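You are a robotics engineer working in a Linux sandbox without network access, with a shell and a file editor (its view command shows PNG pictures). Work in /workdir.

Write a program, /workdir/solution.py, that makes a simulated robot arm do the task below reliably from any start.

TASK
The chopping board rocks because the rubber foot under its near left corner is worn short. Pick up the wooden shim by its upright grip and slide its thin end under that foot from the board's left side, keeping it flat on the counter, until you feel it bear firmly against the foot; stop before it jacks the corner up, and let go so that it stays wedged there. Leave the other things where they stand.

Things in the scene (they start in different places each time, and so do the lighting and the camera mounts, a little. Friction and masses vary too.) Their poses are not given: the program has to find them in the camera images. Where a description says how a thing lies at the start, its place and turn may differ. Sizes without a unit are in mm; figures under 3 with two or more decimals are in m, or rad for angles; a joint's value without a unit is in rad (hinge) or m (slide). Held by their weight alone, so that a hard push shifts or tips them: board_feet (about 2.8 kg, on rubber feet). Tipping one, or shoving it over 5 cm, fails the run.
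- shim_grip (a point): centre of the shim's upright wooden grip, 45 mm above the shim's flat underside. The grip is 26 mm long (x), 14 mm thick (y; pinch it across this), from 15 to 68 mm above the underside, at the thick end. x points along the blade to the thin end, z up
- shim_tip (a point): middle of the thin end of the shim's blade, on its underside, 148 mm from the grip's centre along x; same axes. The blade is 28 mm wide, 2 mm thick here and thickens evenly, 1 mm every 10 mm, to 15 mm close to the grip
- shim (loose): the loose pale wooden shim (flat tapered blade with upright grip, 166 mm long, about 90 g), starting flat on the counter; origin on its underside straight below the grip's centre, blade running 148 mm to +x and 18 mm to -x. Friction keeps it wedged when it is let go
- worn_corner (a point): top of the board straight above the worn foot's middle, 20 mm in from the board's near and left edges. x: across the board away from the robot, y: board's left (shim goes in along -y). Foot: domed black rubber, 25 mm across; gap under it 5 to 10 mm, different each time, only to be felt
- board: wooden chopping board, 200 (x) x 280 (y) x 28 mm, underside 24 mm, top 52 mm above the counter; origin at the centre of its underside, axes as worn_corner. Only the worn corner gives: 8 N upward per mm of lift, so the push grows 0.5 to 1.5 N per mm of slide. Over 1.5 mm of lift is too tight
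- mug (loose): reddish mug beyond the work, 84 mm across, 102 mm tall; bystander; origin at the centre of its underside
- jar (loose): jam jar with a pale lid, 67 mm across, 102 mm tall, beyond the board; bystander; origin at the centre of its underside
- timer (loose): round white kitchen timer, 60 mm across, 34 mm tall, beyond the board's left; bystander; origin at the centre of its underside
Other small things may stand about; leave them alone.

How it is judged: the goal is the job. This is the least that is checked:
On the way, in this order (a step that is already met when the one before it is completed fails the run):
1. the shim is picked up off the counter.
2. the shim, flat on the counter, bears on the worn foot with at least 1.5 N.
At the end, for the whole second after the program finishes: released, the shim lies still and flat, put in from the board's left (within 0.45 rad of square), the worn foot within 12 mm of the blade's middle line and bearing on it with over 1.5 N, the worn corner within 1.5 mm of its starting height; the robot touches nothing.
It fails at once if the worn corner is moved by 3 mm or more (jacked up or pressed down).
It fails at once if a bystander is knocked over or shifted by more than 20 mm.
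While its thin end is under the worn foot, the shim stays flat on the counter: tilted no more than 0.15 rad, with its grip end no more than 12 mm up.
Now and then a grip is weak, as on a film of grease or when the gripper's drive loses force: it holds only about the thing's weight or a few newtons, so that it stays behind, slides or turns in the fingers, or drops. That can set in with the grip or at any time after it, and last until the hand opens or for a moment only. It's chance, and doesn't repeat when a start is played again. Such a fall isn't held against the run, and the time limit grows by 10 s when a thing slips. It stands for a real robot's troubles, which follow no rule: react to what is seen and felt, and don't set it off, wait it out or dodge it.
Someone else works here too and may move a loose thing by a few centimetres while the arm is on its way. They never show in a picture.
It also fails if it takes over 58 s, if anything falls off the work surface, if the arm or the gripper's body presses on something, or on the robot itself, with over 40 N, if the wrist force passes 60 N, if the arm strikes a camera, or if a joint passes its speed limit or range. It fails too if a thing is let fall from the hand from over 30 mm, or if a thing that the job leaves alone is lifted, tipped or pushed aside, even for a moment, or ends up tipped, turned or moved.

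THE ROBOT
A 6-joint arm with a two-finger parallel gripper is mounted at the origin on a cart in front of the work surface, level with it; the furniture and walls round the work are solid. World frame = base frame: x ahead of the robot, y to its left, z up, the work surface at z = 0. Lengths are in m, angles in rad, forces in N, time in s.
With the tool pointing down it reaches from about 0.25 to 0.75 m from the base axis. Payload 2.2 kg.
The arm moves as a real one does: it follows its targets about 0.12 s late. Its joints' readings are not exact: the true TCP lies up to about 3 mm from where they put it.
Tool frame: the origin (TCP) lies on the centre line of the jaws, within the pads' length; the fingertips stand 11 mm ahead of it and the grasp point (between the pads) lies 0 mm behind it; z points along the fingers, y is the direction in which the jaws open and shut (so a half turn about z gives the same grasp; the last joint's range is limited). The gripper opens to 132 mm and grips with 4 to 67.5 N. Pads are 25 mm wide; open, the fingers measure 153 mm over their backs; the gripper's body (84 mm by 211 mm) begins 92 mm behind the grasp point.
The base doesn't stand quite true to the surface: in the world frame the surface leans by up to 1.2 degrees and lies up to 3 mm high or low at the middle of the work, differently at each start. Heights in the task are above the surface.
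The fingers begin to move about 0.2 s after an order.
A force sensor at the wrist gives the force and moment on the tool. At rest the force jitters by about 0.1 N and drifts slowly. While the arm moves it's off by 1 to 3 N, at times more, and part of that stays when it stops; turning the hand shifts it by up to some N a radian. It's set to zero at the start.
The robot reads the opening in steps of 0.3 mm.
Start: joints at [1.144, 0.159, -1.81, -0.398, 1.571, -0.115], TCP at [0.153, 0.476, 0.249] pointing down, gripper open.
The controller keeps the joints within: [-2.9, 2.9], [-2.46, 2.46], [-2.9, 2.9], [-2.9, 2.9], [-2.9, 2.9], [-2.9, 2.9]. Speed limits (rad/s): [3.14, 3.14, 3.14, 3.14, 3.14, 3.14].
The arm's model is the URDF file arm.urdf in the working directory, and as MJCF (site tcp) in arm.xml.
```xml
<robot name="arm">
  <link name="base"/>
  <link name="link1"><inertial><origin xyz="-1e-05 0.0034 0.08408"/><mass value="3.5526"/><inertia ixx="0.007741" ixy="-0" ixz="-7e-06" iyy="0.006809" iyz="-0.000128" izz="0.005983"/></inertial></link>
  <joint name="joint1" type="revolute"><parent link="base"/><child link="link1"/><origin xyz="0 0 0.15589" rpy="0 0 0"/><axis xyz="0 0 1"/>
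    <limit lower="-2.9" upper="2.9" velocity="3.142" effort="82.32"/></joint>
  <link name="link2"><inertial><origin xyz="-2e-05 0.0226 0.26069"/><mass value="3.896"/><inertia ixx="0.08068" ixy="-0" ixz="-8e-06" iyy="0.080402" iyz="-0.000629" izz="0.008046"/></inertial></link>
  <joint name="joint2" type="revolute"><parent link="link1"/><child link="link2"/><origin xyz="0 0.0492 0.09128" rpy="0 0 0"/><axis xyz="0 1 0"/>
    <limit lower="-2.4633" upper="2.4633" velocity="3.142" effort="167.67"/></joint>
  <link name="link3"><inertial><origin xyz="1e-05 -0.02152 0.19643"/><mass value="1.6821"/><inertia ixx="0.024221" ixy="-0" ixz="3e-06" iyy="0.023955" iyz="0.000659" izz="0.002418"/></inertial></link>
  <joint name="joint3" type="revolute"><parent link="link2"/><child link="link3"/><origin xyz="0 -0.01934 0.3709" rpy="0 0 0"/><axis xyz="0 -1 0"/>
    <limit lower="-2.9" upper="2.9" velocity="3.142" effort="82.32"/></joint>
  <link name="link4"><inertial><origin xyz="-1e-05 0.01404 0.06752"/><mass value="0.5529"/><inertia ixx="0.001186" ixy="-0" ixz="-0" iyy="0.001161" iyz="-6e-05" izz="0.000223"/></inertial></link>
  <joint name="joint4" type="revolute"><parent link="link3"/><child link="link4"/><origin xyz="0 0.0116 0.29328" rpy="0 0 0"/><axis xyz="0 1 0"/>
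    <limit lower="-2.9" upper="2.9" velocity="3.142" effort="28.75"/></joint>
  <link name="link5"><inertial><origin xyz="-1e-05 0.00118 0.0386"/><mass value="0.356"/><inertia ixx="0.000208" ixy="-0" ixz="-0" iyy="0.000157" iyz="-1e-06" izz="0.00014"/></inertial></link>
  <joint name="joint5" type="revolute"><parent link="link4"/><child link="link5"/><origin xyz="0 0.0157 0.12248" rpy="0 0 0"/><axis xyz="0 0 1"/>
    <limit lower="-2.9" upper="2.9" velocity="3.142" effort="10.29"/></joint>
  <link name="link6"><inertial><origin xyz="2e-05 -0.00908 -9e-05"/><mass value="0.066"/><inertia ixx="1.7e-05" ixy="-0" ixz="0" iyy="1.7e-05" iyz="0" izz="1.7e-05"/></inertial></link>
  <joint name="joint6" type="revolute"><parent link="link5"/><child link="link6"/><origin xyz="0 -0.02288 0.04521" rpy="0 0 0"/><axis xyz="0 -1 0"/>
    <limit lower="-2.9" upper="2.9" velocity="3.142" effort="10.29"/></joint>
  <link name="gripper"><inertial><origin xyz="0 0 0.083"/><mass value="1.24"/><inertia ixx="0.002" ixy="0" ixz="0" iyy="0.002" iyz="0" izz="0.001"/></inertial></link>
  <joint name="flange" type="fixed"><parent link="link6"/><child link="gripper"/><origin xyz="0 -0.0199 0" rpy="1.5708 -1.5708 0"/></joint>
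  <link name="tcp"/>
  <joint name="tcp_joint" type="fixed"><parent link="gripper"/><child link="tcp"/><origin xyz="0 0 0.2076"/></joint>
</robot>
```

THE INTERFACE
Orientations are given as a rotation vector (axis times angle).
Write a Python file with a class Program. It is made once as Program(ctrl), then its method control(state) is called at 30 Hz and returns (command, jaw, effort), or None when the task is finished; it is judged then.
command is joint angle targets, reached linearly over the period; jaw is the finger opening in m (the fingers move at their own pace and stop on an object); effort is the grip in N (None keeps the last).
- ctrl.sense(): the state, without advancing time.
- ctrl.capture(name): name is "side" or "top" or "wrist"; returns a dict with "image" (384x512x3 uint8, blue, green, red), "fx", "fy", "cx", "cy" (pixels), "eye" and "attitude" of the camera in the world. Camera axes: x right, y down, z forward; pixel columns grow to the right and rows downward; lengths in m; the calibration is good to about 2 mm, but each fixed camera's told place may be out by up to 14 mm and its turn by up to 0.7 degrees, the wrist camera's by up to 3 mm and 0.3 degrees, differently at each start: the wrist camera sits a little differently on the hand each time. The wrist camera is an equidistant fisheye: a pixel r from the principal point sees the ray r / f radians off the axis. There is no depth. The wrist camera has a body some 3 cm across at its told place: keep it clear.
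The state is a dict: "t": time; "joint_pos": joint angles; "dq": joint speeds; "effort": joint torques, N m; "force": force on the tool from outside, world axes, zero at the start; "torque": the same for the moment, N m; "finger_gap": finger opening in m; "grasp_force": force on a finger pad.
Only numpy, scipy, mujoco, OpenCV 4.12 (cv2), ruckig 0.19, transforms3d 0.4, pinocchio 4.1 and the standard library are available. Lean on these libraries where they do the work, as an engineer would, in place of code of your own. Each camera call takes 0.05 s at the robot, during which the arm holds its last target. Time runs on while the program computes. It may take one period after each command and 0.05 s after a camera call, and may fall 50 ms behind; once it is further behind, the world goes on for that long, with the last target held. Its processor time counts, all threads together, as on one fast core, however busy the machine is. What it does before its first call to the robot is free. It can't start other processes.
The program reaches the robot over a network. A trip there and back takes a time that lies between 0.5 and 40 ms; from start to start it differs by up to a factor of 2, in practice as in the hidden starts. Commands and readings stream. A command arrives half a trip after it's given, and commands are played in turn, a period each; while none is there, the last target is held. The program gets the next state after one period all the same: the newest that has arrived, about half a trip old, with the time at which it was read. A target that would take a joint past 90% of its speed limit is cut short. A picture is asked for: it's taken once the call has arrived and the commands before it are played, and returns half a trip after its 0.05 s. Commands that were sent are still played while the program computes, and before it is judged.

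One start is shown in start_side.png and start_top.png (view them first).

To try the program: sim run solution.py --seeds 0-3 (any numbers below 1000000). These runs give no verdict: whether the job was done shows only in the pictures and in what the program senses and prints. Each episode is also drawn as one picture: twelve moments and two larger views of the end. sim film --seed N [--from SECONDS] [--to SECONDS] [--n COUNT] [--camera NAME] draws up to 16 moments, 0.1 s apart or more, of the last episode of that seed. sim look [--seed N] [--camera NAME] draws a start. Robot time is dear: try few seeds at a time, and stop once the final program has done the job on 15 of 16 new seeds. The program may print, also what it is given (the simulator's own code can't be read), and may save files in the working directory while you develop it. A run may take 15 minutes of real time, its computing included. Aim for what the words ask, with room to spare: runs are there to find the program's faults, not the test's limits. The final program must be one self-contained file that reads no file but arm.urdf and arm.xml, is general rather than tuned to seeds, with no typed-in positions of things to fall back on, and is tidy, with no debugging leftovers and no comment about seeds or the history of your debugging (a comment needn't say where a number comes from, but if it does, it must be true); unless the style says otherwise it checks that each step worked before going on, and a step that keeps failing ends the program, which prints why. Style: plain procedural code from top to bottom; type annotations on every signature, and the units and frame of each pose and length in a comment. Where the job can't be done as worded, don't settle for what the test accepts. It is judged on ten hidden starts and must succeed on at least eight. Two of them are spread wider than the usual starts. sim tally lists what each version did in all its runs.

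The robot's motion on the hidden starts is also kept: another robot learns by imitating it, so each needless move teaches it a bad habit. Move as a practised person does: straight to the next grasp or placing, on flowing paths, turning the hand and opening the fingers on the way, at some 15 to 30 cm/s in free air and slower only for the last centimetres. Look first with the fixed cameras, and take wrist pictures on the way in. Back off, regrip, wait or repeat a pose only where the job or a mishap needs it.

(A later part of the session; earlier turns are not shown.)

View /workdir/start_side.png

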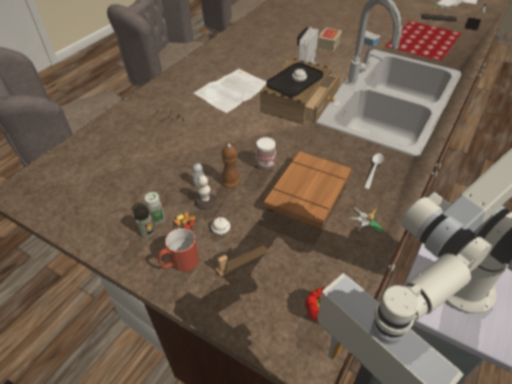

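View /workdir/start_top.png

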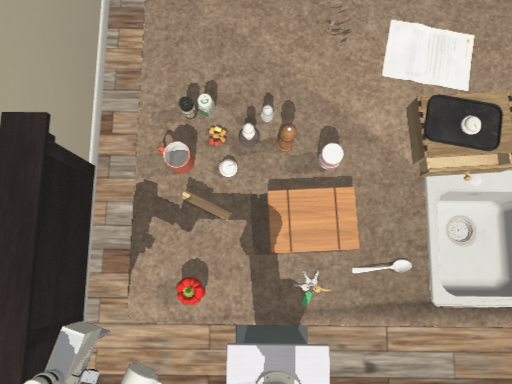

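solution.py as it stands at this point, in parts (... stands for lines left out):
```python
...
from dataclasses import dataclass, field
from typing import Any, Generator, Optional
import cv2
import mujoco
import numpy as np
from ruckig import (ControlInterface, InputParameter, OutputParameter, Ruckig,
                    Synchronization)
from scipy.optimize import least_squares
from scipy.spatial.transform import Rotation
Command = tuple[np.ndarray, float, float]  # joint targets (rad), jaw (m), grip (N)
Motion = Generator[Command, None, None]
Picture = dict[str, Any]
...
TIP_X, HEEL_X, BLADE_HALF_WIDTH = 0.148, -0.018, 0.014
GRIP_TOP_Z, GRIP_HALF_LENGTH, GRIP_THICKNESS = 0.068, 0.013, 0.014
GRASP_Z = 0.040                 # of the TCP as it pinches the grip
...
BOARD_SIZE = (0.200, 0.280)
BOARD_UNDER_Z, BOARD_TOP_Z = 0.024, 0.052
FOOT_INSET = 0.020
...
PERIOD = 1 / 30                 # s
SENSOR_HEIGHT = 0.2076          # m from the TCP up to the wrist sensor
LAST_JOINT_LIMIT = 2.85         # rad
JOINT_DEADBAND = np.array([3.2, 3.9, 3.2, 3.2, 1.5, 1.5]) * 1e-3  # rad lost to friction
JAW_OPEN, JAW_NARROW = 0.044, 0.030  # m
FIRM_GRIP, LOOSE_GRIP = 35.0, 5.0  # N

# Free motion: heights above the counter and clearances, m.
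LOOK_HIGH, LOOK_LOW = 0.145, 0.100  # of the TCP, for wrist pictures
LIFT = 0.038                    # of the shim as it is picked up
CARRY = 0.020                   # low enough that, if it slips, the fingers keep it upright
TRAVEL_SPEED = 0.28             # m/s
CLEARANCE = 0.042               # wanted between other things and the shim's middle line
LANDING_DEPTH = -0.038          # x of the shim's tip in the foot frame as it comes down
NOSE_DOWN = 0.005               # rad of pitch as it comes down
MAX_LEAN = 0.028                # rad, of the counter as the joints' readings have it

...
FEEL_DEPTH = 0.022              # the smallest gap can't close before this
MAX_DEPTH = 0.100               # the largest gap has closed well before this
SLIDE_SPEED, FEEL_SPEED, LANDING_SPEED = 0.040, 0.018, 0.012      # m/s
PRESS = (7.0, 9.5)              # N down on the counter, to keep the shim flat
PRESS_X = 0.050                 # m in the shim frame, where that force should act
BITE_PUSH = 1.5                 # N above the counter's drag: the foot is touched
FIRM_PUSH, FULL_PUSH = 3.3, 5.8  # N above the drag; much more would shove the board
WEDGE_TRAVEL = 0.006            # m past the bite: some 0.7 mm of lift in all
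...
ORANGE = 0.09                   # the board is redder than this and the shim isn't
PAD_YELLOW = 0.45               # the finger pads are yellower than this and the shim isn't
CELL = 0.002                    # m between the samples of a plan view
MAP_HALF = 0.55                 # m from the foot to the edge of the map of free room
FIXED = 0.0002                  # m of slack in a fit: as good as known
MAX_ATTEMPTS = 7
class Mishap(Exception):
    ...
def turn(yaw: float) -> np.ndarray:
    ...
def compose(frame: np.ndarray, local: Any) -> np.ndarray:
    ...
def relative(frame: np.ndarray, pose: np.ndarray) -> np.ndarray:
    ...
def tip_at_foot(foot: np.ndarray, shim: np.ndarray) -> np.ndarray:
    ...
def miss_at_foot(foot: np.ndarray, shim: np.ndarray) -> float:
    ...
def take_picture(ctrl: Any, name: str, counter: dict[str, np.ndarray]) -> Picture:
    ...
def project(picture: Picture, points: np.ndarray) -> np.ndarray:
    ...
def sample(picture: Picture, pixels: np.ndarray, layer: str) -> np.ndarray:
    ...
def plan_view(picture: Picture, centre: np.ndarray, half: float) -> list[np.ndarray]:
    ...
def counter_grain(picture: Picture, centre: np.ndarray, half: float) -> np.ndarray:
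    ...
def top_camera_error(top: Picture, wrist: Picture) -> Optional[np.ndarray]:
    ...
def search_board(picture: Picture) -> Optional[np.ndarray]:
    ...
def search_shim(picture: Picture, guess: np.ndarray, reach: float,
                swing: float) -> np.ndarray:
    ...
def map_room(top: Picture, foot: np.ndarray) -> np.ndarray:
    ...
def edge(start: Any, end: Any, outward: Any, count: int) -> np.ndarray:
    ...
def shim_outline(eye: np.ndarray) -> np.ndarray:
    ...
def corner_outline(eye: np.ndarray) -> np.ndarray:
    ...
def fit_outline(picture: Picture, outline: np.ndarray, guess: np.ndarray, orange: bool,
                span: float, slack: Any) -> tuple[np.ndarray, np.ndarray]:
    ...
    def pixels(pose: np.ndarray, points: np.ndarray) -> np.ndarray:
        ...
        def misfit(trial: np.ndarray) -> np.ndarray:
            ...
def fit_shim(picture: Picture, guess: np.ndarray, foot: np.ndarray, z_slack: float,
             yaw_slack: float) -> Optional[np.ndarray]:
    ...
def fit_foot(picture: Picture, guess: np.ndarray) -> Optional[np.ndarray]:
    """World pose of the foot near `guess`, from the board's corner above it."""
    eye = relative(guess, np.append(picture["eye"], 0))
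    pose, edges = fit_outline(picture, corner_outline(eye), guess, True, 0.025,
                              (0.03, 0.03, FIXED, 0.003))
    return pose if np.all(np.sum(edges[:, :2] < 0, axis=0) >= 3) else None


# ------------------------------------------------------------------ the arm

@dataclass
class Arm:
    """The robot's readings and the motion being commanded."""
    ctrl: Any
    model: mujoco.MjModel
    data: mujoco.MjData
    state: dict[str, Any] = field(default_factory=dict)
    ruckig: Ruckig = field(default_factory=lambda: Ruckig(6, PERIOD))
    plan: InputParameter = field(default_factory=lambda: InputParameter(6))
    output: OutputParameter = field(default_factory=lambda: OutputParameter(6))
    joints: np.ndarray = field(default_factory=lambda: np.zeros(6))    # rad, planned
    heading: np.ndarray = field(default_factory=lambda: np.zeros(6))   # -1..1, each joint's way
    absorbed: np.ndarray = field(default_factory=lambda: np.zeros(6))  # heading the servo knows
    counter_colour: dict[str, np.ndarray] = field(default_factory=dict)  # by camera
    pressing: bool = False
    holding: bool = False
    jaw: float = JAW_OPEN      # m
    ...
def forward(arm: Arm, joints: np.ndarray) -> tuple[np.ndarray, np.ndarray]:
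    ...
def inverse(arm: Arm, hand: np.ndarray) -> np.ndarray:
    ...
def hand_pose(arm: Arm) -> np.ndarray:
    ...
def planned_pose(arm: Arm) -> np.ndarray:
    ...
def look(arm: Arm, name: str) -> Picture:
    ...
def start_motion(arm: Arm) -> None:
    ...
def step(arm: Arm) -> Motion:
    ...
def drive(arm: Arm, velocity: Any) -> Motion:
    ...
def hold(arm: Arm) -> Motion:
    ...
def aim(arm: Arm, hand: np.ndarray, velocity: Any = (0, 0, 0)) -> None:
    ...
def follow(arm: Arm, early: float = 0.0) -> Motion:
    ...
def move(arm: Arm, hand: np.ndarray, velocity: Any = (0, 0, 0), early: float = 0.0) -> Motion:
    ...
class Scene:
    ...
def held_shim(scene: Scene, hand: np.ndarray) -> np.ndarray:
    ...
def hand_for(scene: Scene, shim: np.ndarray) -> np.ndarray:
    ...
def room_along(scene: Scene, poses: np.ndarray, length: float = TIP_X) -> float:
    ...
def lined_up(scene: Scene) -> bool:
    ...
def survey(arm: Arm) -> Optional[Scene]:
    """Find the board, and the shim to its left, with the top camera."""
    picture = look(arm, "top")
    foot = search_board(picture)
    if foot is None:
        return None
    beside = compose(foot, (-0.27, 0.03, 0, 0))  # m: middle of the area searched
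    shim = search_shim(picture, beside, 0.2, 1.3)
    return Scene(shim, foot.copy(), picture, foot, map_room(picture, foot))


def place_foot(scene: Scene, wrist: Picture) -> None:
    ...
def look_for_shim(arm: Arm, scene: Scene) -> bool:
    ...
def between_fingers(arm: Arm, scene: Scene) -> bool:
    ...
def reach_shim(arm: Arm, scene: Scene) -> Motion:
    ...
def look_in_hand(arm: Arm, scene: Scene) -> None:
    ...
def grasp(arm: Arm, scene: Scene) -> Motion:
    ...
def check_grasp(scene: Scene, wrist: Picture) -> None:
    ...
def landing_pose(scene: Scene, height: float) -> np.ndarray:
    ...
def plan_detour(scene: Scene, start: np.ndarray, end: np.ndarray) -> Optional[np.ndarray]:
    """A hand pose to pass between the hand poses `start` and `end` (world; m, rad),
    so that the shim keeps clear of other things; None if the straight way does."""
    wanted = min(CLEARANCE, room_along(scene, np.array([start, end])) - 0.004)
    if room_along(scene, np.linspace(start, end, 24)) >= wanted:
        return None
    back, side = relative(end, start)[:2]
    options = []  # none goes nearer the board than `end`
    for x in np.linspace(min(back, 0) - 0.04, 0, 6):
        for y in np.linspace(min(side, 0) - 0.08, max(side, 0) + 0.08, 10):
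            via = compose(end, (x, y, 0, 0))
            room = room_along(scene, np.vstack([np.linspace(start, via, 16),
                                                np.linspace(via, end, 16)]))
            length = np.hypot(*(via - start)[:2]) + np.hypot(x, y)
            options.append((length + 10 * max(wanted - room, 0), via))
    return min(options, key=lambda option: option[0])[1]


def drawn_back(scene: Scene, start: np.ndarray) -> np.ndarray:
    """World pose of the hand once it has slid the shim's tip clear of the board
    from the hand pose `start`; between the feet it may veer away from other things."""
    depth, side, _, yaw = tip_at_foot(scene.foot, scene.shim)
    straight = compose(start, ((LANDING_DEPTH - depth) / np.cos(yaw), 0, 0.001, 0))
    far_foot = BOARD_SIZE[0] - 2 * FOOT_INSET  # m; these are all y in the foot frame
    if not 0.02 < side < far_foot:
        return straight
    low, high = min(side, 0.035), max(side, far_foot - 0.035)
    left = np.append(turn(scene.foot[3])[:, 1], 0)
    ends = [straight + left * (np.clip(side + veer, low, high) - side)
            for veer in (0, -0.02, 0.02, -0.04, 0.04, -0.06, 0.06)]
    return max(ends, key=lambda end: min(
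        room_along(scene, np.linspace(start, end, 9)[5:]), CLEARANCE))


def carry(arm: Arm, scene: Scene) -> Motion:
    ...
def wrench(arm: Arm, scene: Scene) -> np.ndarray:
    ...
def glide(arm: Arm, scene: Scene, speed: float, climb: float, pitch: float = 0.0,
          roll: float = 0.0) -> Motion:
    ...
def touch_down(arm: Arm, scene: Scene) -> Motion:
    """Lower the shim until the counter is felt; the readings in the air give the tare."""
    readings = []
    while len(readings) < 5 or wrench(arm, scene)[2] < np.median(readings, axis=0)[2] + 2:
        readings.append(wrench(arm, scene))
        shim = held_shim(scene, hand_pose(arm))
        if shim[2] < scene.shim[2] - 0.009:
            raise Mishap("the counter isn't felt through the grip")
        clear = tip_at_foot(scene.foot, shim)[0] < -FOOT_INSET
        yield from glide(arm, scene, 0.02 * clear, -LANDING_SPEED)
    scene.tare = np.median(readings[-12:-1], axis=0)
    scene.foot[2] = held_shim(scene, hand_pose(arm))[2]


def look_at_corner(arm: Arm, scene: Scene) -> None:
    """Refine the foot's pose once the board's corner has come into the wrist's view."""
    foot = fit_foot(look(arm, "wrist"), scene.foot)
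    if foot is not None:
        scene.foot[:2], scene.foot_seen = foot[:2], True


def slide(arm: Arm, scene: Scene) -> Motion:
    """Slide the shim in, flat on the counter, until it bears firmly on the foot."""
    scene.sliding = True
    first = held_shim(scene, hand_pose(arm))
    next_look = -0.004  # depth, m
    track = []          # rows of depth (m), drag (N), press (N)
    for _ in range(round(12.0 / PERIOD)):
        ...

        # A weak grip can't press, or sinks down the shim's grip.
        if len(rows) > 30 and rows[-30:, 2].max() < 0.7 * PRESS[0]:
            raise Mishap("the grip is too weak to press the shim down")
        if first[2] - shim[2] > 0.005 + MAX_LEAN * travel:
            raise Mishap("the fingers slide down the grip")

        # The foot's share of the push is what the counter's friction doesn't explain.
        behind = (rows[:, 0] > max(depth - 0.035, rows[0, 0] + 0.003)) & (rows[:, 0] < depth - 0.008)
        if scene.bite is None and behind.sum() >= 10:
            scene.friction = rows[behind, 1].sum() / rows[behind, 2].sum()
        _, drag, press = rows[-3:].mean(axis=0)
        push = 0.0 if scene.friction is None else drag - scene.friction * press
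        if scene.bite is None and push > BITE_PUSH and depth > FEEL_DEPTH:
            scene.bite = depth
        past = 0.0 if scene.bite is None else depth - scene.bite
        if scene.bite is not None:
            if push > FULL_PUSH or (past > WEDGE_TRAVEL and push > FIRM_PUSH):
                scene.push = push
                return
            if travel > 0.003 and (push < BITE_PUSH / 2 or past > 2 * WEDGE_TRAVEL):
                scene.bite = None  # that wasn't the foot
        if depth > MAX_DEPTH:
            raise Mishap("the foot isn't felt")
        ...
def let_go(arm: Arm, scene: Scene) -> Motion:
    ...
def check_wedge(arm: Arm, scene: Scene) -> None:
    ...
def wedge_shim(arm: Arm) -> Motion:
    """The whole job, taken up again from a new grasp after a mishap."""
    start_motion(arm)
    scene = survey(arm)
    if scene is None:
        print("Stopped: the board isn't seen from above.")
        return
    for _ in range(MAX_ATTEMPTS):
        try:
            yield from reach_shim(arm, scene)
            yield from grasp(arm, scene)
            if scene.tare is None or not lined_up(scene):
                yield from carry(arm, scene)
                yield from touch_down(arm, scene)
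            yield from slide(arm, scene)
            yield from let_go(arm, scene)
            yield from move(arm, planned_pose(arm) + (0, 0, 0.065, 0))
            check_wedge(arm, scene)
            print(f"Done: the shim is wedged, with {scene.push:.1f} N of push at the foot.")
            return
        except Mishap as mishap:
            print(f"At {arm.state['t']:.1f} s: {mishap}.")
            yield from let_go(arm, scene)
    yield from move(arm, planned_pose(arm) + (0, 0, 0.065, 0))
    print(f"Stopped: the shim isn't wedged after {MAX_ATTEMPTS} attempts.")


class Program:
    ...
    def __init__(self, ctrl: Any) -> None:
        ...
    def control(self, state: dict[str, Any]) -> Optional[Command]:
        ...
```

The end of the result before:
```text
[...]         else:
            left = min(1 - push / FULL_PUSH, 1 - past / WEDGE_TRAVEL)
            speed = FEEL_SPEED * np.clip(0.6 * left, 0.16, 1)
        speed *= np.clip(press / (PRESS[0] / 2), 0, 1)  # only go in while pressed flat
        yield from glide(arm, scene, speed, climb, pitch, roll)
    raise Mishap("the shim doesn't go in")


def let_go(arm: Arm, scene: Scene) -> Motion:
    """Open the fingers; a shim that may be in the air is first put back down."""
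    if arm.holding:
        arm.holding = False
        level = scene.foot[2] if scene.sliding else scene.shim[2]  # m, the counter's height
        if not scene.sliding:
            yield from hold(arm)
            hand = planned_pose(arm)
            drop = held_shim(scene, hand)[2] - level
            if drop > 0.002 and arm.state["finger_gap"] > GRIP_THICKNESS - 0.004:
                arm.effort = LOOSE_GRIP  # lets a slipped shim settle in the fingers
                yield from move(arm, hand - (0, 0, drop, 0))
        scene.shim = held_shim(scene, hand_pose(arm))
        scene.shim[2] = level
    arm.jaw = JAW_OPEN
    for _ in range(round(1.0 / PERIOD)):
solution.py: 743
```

```bash
cd /workdir; python3 - <<'E'
exec(open('ed.py').read())
rep("""    options = []  # none goes nearer the board than `end`
""","""    vias, costs = [], []  # none goes nearer the board than `end`
""")
rep("""            options.append((length + 10 * max(wanted - room, 0), via))
    return min(options, key=lambda option: option[0])[1]
""","""            vias.append(via)
            costs.append(length + 10 * max(wanted - room, 0))
    return vias[np.argmin(costs)]
""")
rep("""    return max(ends, key=lambda end: min(
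        room_along(scene, np.linspace(start, end, 9)[5:]), CLEARANCE))
""","""    rooms = [room_along(scene, np.linspace(start, end, 9)[5:]) for end in ends]
    return ends[np.argmax(np.minimum(rooms, CLEARANCE))]
""")
rep("        if shim[2] < scene.shim[2] - 0.009:\n","        if scene.shim[2] - shim[2] > 0.005 + MAX_LEAN * np.hypot(*(shim - scene.shim)[:2]):\n")
block("        # The foot's share of the push is","        if scene.bite is None and push > BITE_PUSH","""        push = foot_push(scene, rows)
        _, drag, press = rows[-3:].mean(axis=0)
""")
rep("def slide(",'''def foot_push(scene: Scene, track: np.ndarray) -> float:
    """The share of the push (N) that the counter's friction doesn't explain, from
    rows of depth (m), drag (N) and press (N). Until the foot is felt, the
    friction is learnt from the stretch a little behind."""
    depths = track[:, 0]
    behind = (depths > max(depths[-1] - 0.035, depths[0] + 0.003)) & (depths < depths[-1] - 0.008)
    if scene.bite is None and behind.sum() >= 10:
        scene.friction = track[behind, 1].sum() / track[behind, 2].sum()
    _, drag, press = track[-3:].mean(axis=0)
    return 0.0 if scene.friction is None else drag - scene.friction * press


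def slide(''')
rep("""        if scene.bite is not None:
            if push > FULL_PUSH""","""        if scene.bite is not None and press > PRESS[0] / 2:
            if push > FULL_PUSH""")
rep("""            print(f"Done: the shim is wedged, with {scene.push:.1f} N of push at the foot.")
""","""            print(f"Done: wedged with {scene.push:.1f} N of push at the foot, which is "
                  f"{1000 * miss_at_foot(scene.foot, scene.shim):.1f} mm off the middle line.")
""")
rep("    pressing: bool = False\n    holding: bool = False\n","    pressing: bool = False     # the held shim is in firm contact\n    holding: bool = False      # the shim should be in the fingers\n")
rep("LIFT = 0.038                    # of the shim as it is picked up\nCARRY = 0.020                   # low enough that, if it slips, the fingers keep it upright","LIFT = 0.038                    # of the shim as it is picked up\nCARRY = 0.020                   # then: so low that a slipped grip stays between the fingers")
rep("    beside = compose(foot, (-0.27, 0.03, 0, 0))  # m: middle of the area searched","    beside = compose(foot, (-0.27, 0.03, 0, 0))  # middle of the area searched (m, foot frame)")
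save()
E
sed -n '75,315p' solution.py; tail -75 solution.py; awk 'length>100{print FILENAME": "FNR}' solution.py; python3 -m pyflakes solution.py
cat > fuzz.py <<'E'
import numpy as np,solution as S,mujoco
S.inverse=lambda a,h:a.joints
r=np.random.default_rng(0);m=mujoco.MjModel.from_xml_path('arm.xml');bad=0;n=0
for k in range(1500):
    a=S.Arm(None,m,mujoco.MjData(m));a.state=dict(joint_pos=np.array([1.144,.159,-1.81,-.398,1.571,-.115]));S.start_motion(a)
    p=np.array([r.uniform(.4,.65),r.uniform(.25,.45),0,r.uniform(-2.3,-.9)]);e=lambda s:r.normal(0,s,4)*[1,1,.3,5]
    try:
        for g in(S.move(a,p+(0,0,.145,0),(0,0,-.1),.25),S.move(a,(p:=p+e(.02))+(0,0,.1,0),(0,0,-.12),1/30),S.move(a,(p:=p+e(.001))+(0,0,.04,0),early=.15),S.follow(a),S.hold(a),S.move(a,p+(0,0,.078,0),early=.4),S.move(a,(p:=p+e(.06))+(0,0,.06,0),early=.35),S.move(a,p+e(.002)+(0,0,.05,0),(0,0,-.012)),S.drive(a,r.normal(0,.01,6)),S.drive(a,r.normal(0,.01,6)),S.hold(a),S.hold(a),S.hold(a),S.move(a,p+(0,0,.1,0))):
            n+=1;list(g)
    except Exception as x: bad+=1;print(str(x)[:100])
print(bad,n)
E
python3 fuzz.py
```

```text
MAX_ATTEMPTS = 7


class Mishap(Exception):
    """A step didn't work; the job can be taken up again from a new grasp."""


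# ---------------------------------------------------------------- geometry

def turn(yaw: float) -> np.ndarray:
    """Rotation matrix for `yaw` (rad) about z."""
    c, s = np.cos(yaw), np.sin(yaw)
    return np.array([[c, -s, 0.0], [s, c, 0.0], [0.0, 0.0, 1.0]])


def compose(frame: np.ndarray, local: Any) -> np.ndarray:
    """World pose of the pose `local` given in `frame` (m, rad)."""
    return np.append(frame[:3] + turn(frame[3]) @ local[:3], frame[3] + local[3])


def relative(frame: np.ndarray, pose: np.ndarray) -> np.ndarray:
    """The world `pose` expressed in `frame` (m, rad)."""
    yaw = (pose[3] - frame[3] + np.pi) % (2 * np.pi) - np.pi
    return np.append(turn(-frame[3]) @ (pose[:3] - frame[:3]), yaw)


def tip_at_foot(foot: np.ndarray, shim: np.ndarray) -> np.ndarray:
    """Pose of the shim's tip in the foot frame: depth, sideways, height (m), yaw."""
    return relative(foot, compose(shim, (TIP_X, 0, 0, 0)))


def miss_at_foot(foot: np.ndarray, shim: np.ndarray) -> float:
    """Distance (m) of the foot from the blade's middle line."""
    return abs(relative(shim, foot)[1])


# ------------------------------------------------------------------ vision

def take_picture(ctrl: Any, name: str, counter: dict[str, np.ndarray]) -> Picture:
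    """A picture with layers added: log lightness, yellowness and redness. The last
    two are log colour ratios, which shadows hardly change, less the counter's.
    `counter` keeps those by camera, read from the middle of its first picture."""
    picture = dict(ctrl.capture(name), fisheye=name == "wrist")
    blue, green, red = cv2.split(cv2.log(picture["image"].astype(np.float32) + 2))
    glare = np.maximum(green - np.float32(np.log(200)), 0)  # bright light bleaches the shim
    ratios = np.stack([green - blue + 0.4 * glare, red - green])
    if name not in counter:
        counter[name] = np.median(ratios[:, 40:240:4, 130:380:4], axis=(1, 2), keepdims=True)
    picture["yellow"], picture["red"] = ratios - counter[name]
    picture["light"] = green
    picture["axes"] = Rotation.from_rotvec(picture["attitude"]).as_matrix()
    return picture


def project(picture: Picture, points: np.ndarray) -> np.ndarray:
    """Pixels (column, row) of world points (m)."""
    rays = (points - picture["eye"]) @ picture["axes"]
    if picture["fisheye"]:
        radius = np.hypot(rays[..., 0], rays[..., 1]) + 1e-12
        scale = np.arctan2(radius, rays[..., 2]) / radius
    else:
        scale = 1 / rays[..., 2]
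    return (rays[..., :2] * scale[..., None] * (picture["fx"], picture["fy"])
            + (picture["cx"], picture["cy"]))


def sample(picture: Picture, pixels: np.ndarray, layer: str) -> np.ndarray:
    """One of the picture's layers at a grid of pixels; NaN outside the picture."""
    return cv2.remap(picture[layer], pixels.astype(np.float32), None, cv2.INTER_LINEAR,
                     borderValue=np.nan)


def plan_view(picture: Picture, centre: np.ndarray, half: float) -> list[np.ndarray]:
    """Yellowness, redness and lightness on a level square of half side `half` (m)
    about the world point `centre` (m). Columns run along world x and rows along
    y, one CELL apart."""
    steps = np.arange(-half, half, CELL)
    x, y = np.meshgrid(steps, steps)
    pixels = project(picture, centre + np.dstack([x, y, 0 * x]))
    return [np.nan_to_num(sample(picture, pixels, layer), nan=-1.0)
            for layer in ("yellow", "red", "light")]


def counter_grain(picture: Picture, centre: np.ndarray, half: float) -> np.ndarray:
    """Plan view (see there) of the counter's mottling; zero on things and shadow edges."""
    yellow, red, light = (cv2.GaussianBlur(layer, (0, 0), 1)
                          for layer in plan_view(picture, centre, half))
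    grain = light - cv2.GaussianBlur(light, (0, 0), 3)
    bare = (np.abs(yellow) < 0.08) & (np.abs(red) < 0.06) & (np.abs(grain) < 0.08)
    return grain * cv2.erode(bare.astype(np.uint8), np.ones((7, 7)))


def top_camera_error(top: Picture, wrist: Picture) -> Optional[np.ndarray]:
    """How far off (world x, y; m) the top camera sees the counter below the wrist camera."""
    centre, half, reach = wrist["eye"] * (1, 1, 0), 0.13, 0.044  # m
    match = cv2.matchTemplate(counter_grain(top, centre, half + reach),
                              counter_grain(wrist, centre, half), cv2.TM_CCORR_NORMED)
    _, score, _, peak = cv2.minMaxLoc(match)
    return CELL * np.array(peak) - reach if score > 0.2 else None


def search_board(picture: Picture) -> Optional[np.ndarray]:
    """World pose of the foot, from a board-sized orange patch within the arm's reach."""
    centre, half = np.array([0.5, 0.0, BOARD_TOP_Z]), 0.45  # m, world
    yellow, red, _ = plan_view(picture, centre, half)
    orange = ((yellow + red > 0.22) & (yellow > 0.05)).astype(np.uint8)
    orange = cv2.morphologyEx(orange, cv2.MORPH_CLOSE, np.ones((3, 3)))
    orange = cv2.morphologyEx(orange, cv2.MORPH_OPEN, np.ones((41, 41)))
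    for outline in cv2.findContours(orange, cv2.RETR_EXTERNAL, cv2.CHAIN_APPROX_NONE)[0]:
        middle, sides, degrees = cv2.minAreaRect(outline)
        if np.allclose(np.sort(sides) * CELL, BOARD_SIZE, atol=0.025):
            long_axis = np.radians(degrees) + (sides[0] < sides[1]) * np.pi / 2
            board = np.array([*(centre[:2] - half + CELL * np.array(middle)), 0.0,
                              long_axis % np.pi - np.pi])
            return compose(board, (FOOT_INSET - BOARD_SIZE[1] / 2,
                                   FOOT_INSET - BOARD_SIZE[0] / 2, 0, 0))
    return None


def search_shim(picture: Picture, guess: np.ndarray, reach: float,
                swing: float) -> np.ndarray:
    """World pose of the most shim-like yellow bar within about `reach` (m) and
    `swing` (rad) of the pose `guess`. Things that may hide it count neither way."""
    level_z = 0.008  # m, the blade's mean height
    # Seen from the blade's side, the grip lengthens the bar behind the heel.
    eye = relative(guess, np.append(picture["eye"], 0))
    stretch = (eye[2] - level_z) / (eye[2] - GRIP_TOP_Z)
    back_x = min(HEEL_X, eye[0] - (eye[0] + GRIP_HALF_LENGTH) * stretch)  # m, shim frame
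    middle_x, half = (TIP_X + back_x) / 2, reach + 0.1
    centre = compose(guess, (middle_x, 0, level_z, 0))[:3]
    yellow, red, _ = plan_view(picture, centre, half)
    vote = np.clip((yellow - 0.06) / 0.03, -1, 1)
    vote[(yellow < -0.12) | (yellow > PAD_YELLOW) | (red > ORANGE)] = 0
    size = len(vote)
    bar = np.array([TIP_X - back_x, 2 * BLADE_HALF_WIDTH]) / CELL
    inner, outer = (tuple(int(side + rim) | 1 for side in bar) for rim in (-2, 10))
    best_score, best = -np.inf, guess
    for yaw in guess[3] + np.arange(-swing, swing + 1e-6, 0.05):
        warp = cv2.getRotationMatrix2D((size / 2, size / 2), np.degrees(yaw), 1)
        level = cv2.warpAffine(vote, warp, (size, size))
        _, score, _, peak = cv2.minMaxLoc(1.5 * cv2.blur(level, inner) - cv2.blur(level, outer))
        if score > best_score:
            middle = centre[:2] - half + CELL * cv2.invertAffineTransform(warp) @ (*peak, 1)
            best_score = score
            best = compose(np.array([*middle, guess[2], yaw]), (-middle_x, 0, 0, 0))
    return best


def map_room(top: Picture, foot: np.ndarray) -> np.ndarray:
    """Plan view, centred on the foot, of the distance (m) to the nearest thing
    other than the board and the shim."""
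    yellow, red, _ = (cv2.GaussianBlur(layer, (0, 0), 1)
                      for layer in plan_view(top, foot[:3] + (0, 0, 0.03), MAP_HALF))
    taken = ((red > ORANGE) | ((red < -0.08) & (yellow < 0))).astype(np.uint8)
    taken = cv2.morphologyEx(taken, cv2.MORPH_CLOSE, np.ones((5, 5)))
    corners = [(x, y, 0) for x in (0, BOARD_SIZE[1]) for y in (0, BOARD_SIZE[0])]
    corners = (np.array(corners) - FOOT_INSET) @ turn(foot[3]).T  # m from the foot, world axes
    board = cv2.convexHull(((corners[:, :2] + MAP_HALF) / CELL).astype(np.int32))
    cv2.fillConvexPoly(taken, board, 0)
    taken = cv2.morphologyEx(taken, cv2.MORPH_OPEN, np.ones((9, 9)))
    return CELL * cv2.distanceTransform(1 - taken, cv2.DIST_L2, 5)


def edge(start: Any, end: Any, outward: Any, count: int) -> np.ndarray:
    """`count` rows of (point, outward direction) along a straight edge (m, own frame)."""
    return np.hstack([np.linspace(start, end, count), np.tile(outward, (count, 1))])


def shim_outline(eye: np.ndarray) -> np.ndarray:
    """The shim's silhouette from the point `eye`, both in the shim frame (m)."""
    edges = [edge((TIP_X, -0.010, 0.001), (TIP_X, 0.010, 0.001), (1, 0, 0), 8)]
    for side in (-1, 1):
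        y = side * BLADE_HALF_WIDTH
        top = side * eye[1] < BLADE_HALF_WIDTH
        edges.append(edge((0.018, y, 0.015 * top), (0.143, y, 0.0025 * top), (0, side, 0), 26))
        edges.append(edge((-0.014, y, 0.015 * top), (0.013, y, 0.015 * top), (0, side, 0), 7))
    back = (-GRIP_HALF_LENGTH + 0.0005, 0, GRIP_TOP_Z - 0.001)  # the edge is rounded
    edges.append(edge(np.add(back, (0, -0.003, 0)), np.add(back, (0, 0.003, 0)), (-1, 0, 0), 6))
    return np.vstack(edges)


def corner_outline(eye: np.ndarray) -> np.ndarray:
    """The board's silhouette round the worn corner from `eye`, in the foot frame (m)."""
    out = -FOOT_INSET
    left_z, near_z = (BOARD_UNDER_Z + 0.001 if along < out else BOARD_TOP_Z - 0.001
                      for along in eye[:2])
    return np.vstack([edge((out, -0.012, left_z), (out, 0.080, left_z), (-1, 0, 0), 20),
                      edge((-0.015, out, near_z), (0.045, out, near_z), (0, -1, 0), 30)])


def fit_outline(picture: Picture, outline: np.ndarray, guess: np.ndarray, orange: bool,
                span: float, slack: Any) -> tuple[np.ndarray, np.ndarray]:
    """Fit an outline to colour edges up to `span` (m) from the world pose `guess`.

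    `orange` picks the board's edges, otherwise the shim's; `slack` is how far
    each entry of the guess is trusted (m, rad). Returns the world pose and the
    outward directions of the outline points that lie on an edge.
    """
    def pixels(pose: np.ndarray, points: np.ndarray) -> np.ndarray:
        return project(picture, pose[:3] + points @ turn(pose[3]).T)

    points, outward = outline[:, :3], outline[:, 3:]
    pose, rows = guess, np.arange(len(outline))
    for reach in (span, 0.004):
        start = pixels(pose, points)
        normal = pixels(pose, points + reach * outward) - start
        length = np.linalg.norm(normal, axis=1, keepdims=True)
        normal /= length
        offsets = np.arange(-np.median(length) - 3, np.median(length) + 3.5, 0.5)
        band = start[:, None] + offsets[:, None] * normal[:, None]
        yellow, red = (cv2.blur(sample(picture, band, layer), (5, 1))
                       for layer in ("yellow", "red"))
        if orange:
            colour, least = yellow + red, 0.2
            inside = red > ORANGE
        else:
            colour, least = yellow, 0.06
            inside = (red < ORANGE) & (yellow > 0.04) & (yellow < PAD_YELLOW)
        step = np.nan_to_num(colour[:, :-6] - colour[:, 6:]) * inside[:, :-6]
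        peak = step.argmax(axis=1)
        height = step[rows, peak]
        seen = height > least
        near_peak = np.abs(np.arange(step.shape[1]) - peak[:, None]) <= 5
        weight = np.maximum(step - height[:, None] / 2, 0) * near_peak + 1e-9
        found = start + normal * (weight @ offsets[3:-3] / weight.sum(axis=1))[:, None]

        def misfit(trial: np.ndarray) -> np.ndarray:
            across = ((pixels(trial, points) - found) * normal).sum(axis=1)  # pixels
            return np.append(across * seen, (trial - guess) / slack)

        pose = least_squares(misfit, pose, loss="soft_l1", f_scale=0.5, x_scale=slack,
                             max_nfev=12).x
    return pose, outward[seen & (np.abs(misfit(pose)[:len(outline)]) < 1.2)]


def fit_shim(picture: Picture, guess: np.ndarray, foot: np.ndarray, z_slack: float,
             yaw_slack: float) -> Optional[np.ndarray]:
    """World pose of the shim near `guess`, whose height and yaw are good to
    `z_slack` (m) and `yaw_slack` (rad). `foot` tells what the board hides."""
    outline = shim_outline(relative(guess, np.append(picture["eye"], 0)))
    at_foot = relative(foot, guess)
    if arm.holding:
        arm.holding = False
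        level = scene.foot[2] if scene.sliding else scene.shim[2]  # m, the counter's height
        if not scene.sliding:
            yield from hold(arm)
            hand = planned_pose(arm)
            drop = held_shim(scene, hand)[2] - level
            if drop > 0.002 and arm.state["finger_gap"] > GRIP_THICKNESS - 0.004:
                arm.effort = LOOSE_GRIP  # lets a slipped shim settle in the fingers
                yield from move(arm, hand - (0, 0, drop, 0))
        scene.shim = held_shim(scene, hand_pose(arm))
        scene.shim[2] = level
    arm.jaw = JAW_OPEN
    for _ in range(round(1.0 / PERIOD)):
        if arm.state["finger_gap"] > JAW_NARROW - 0.002:
            break
        yield from hold(arm)
    arm.pressing = scene.sliding = False


def check_wedge(arm: Arm, scene: Scene) -> None:
    """The released shim must lie under the foot, as far in as the hand took it."""
    picture = look(arm, "wrist")
    shim = fit_shim(picture, scene.shim, scene.foot, FIXED, 0.03)
    foot = fit_foot(picture, scene.foot)
    if shim is None or foot is None:
        raise Mishap("the wedged shim isn't seen")
    short = -relative(scene.shim, shim)[0]
    scene.shim, scene.foot[:2] = shim, foot[:2]
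    if miss_at_foot(scene.foot, shim) > 0.009:
        raise Mishap("the shim lies beside the foot")
    if short > 0.003 and scene.push < FULL_PUSH:
        raise Mishap("the shim stayed behind the fingers")


def wedge_shim(arm: Arm) -> Motion:
    """The whole job, taken up again from a new grasp after a mishap."""
    start_motion(arm)
    scene = survey(arm)
    if scene is None:
        print("Stopped: the board isn't seen from above.")
        return
    for _ in range(MAX_ATTEMPTS):
        try:
            yield from reach_shim(arm, scene)
            yield from grasp(arm, scene)
            if scene.tare is None or not lined_up(scene):
                yield from carry(arm, scene)
                yield from touch_down(arm, scene)
            yield from slide(arm, scene)
            yield from let_go(arm, scene)
            yield from move(arm, planned_pose(arm) + (0, 0, 0.065, 0))
            check_wedge(arm, scene)
            print(f"Done: wedged with {scene.push:.1f} N of push at the foot, which is "
                  f"{1000 * miss_at_foot(scene.foot, scene.shim):.1f} mm off the middle line.")
            return
        except Mishap as mishap:
            print(f"At {arm.state['t']:.1f} s: {mishap}.")
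            yield from let_go(arm, scene)
    yield from move(arm, planned_pose(arm) + (0, 0, 0.065, 0))
    print(f"Stopped: the shim isn't wedged after {MAX_ATTEMPTS} attempts.")


class Program:
    """Hands the job's commands to the robot, one each period."""

    def __init__(self, ctrl: Any) -> None:
        cv2.setNumThreads(1)
        model = mujoco.MjModel.from_xml_path("arm.xml")
        self.arm = Arm(ctrl, model, mujoco.MjData(model))
        self.job = wedge_shim(self.arm)

    def control(self, state: dict[str, Any]) -> Optional[Command]:
        self.arm.state = state
        return next(self.job, None)
0 21000
```

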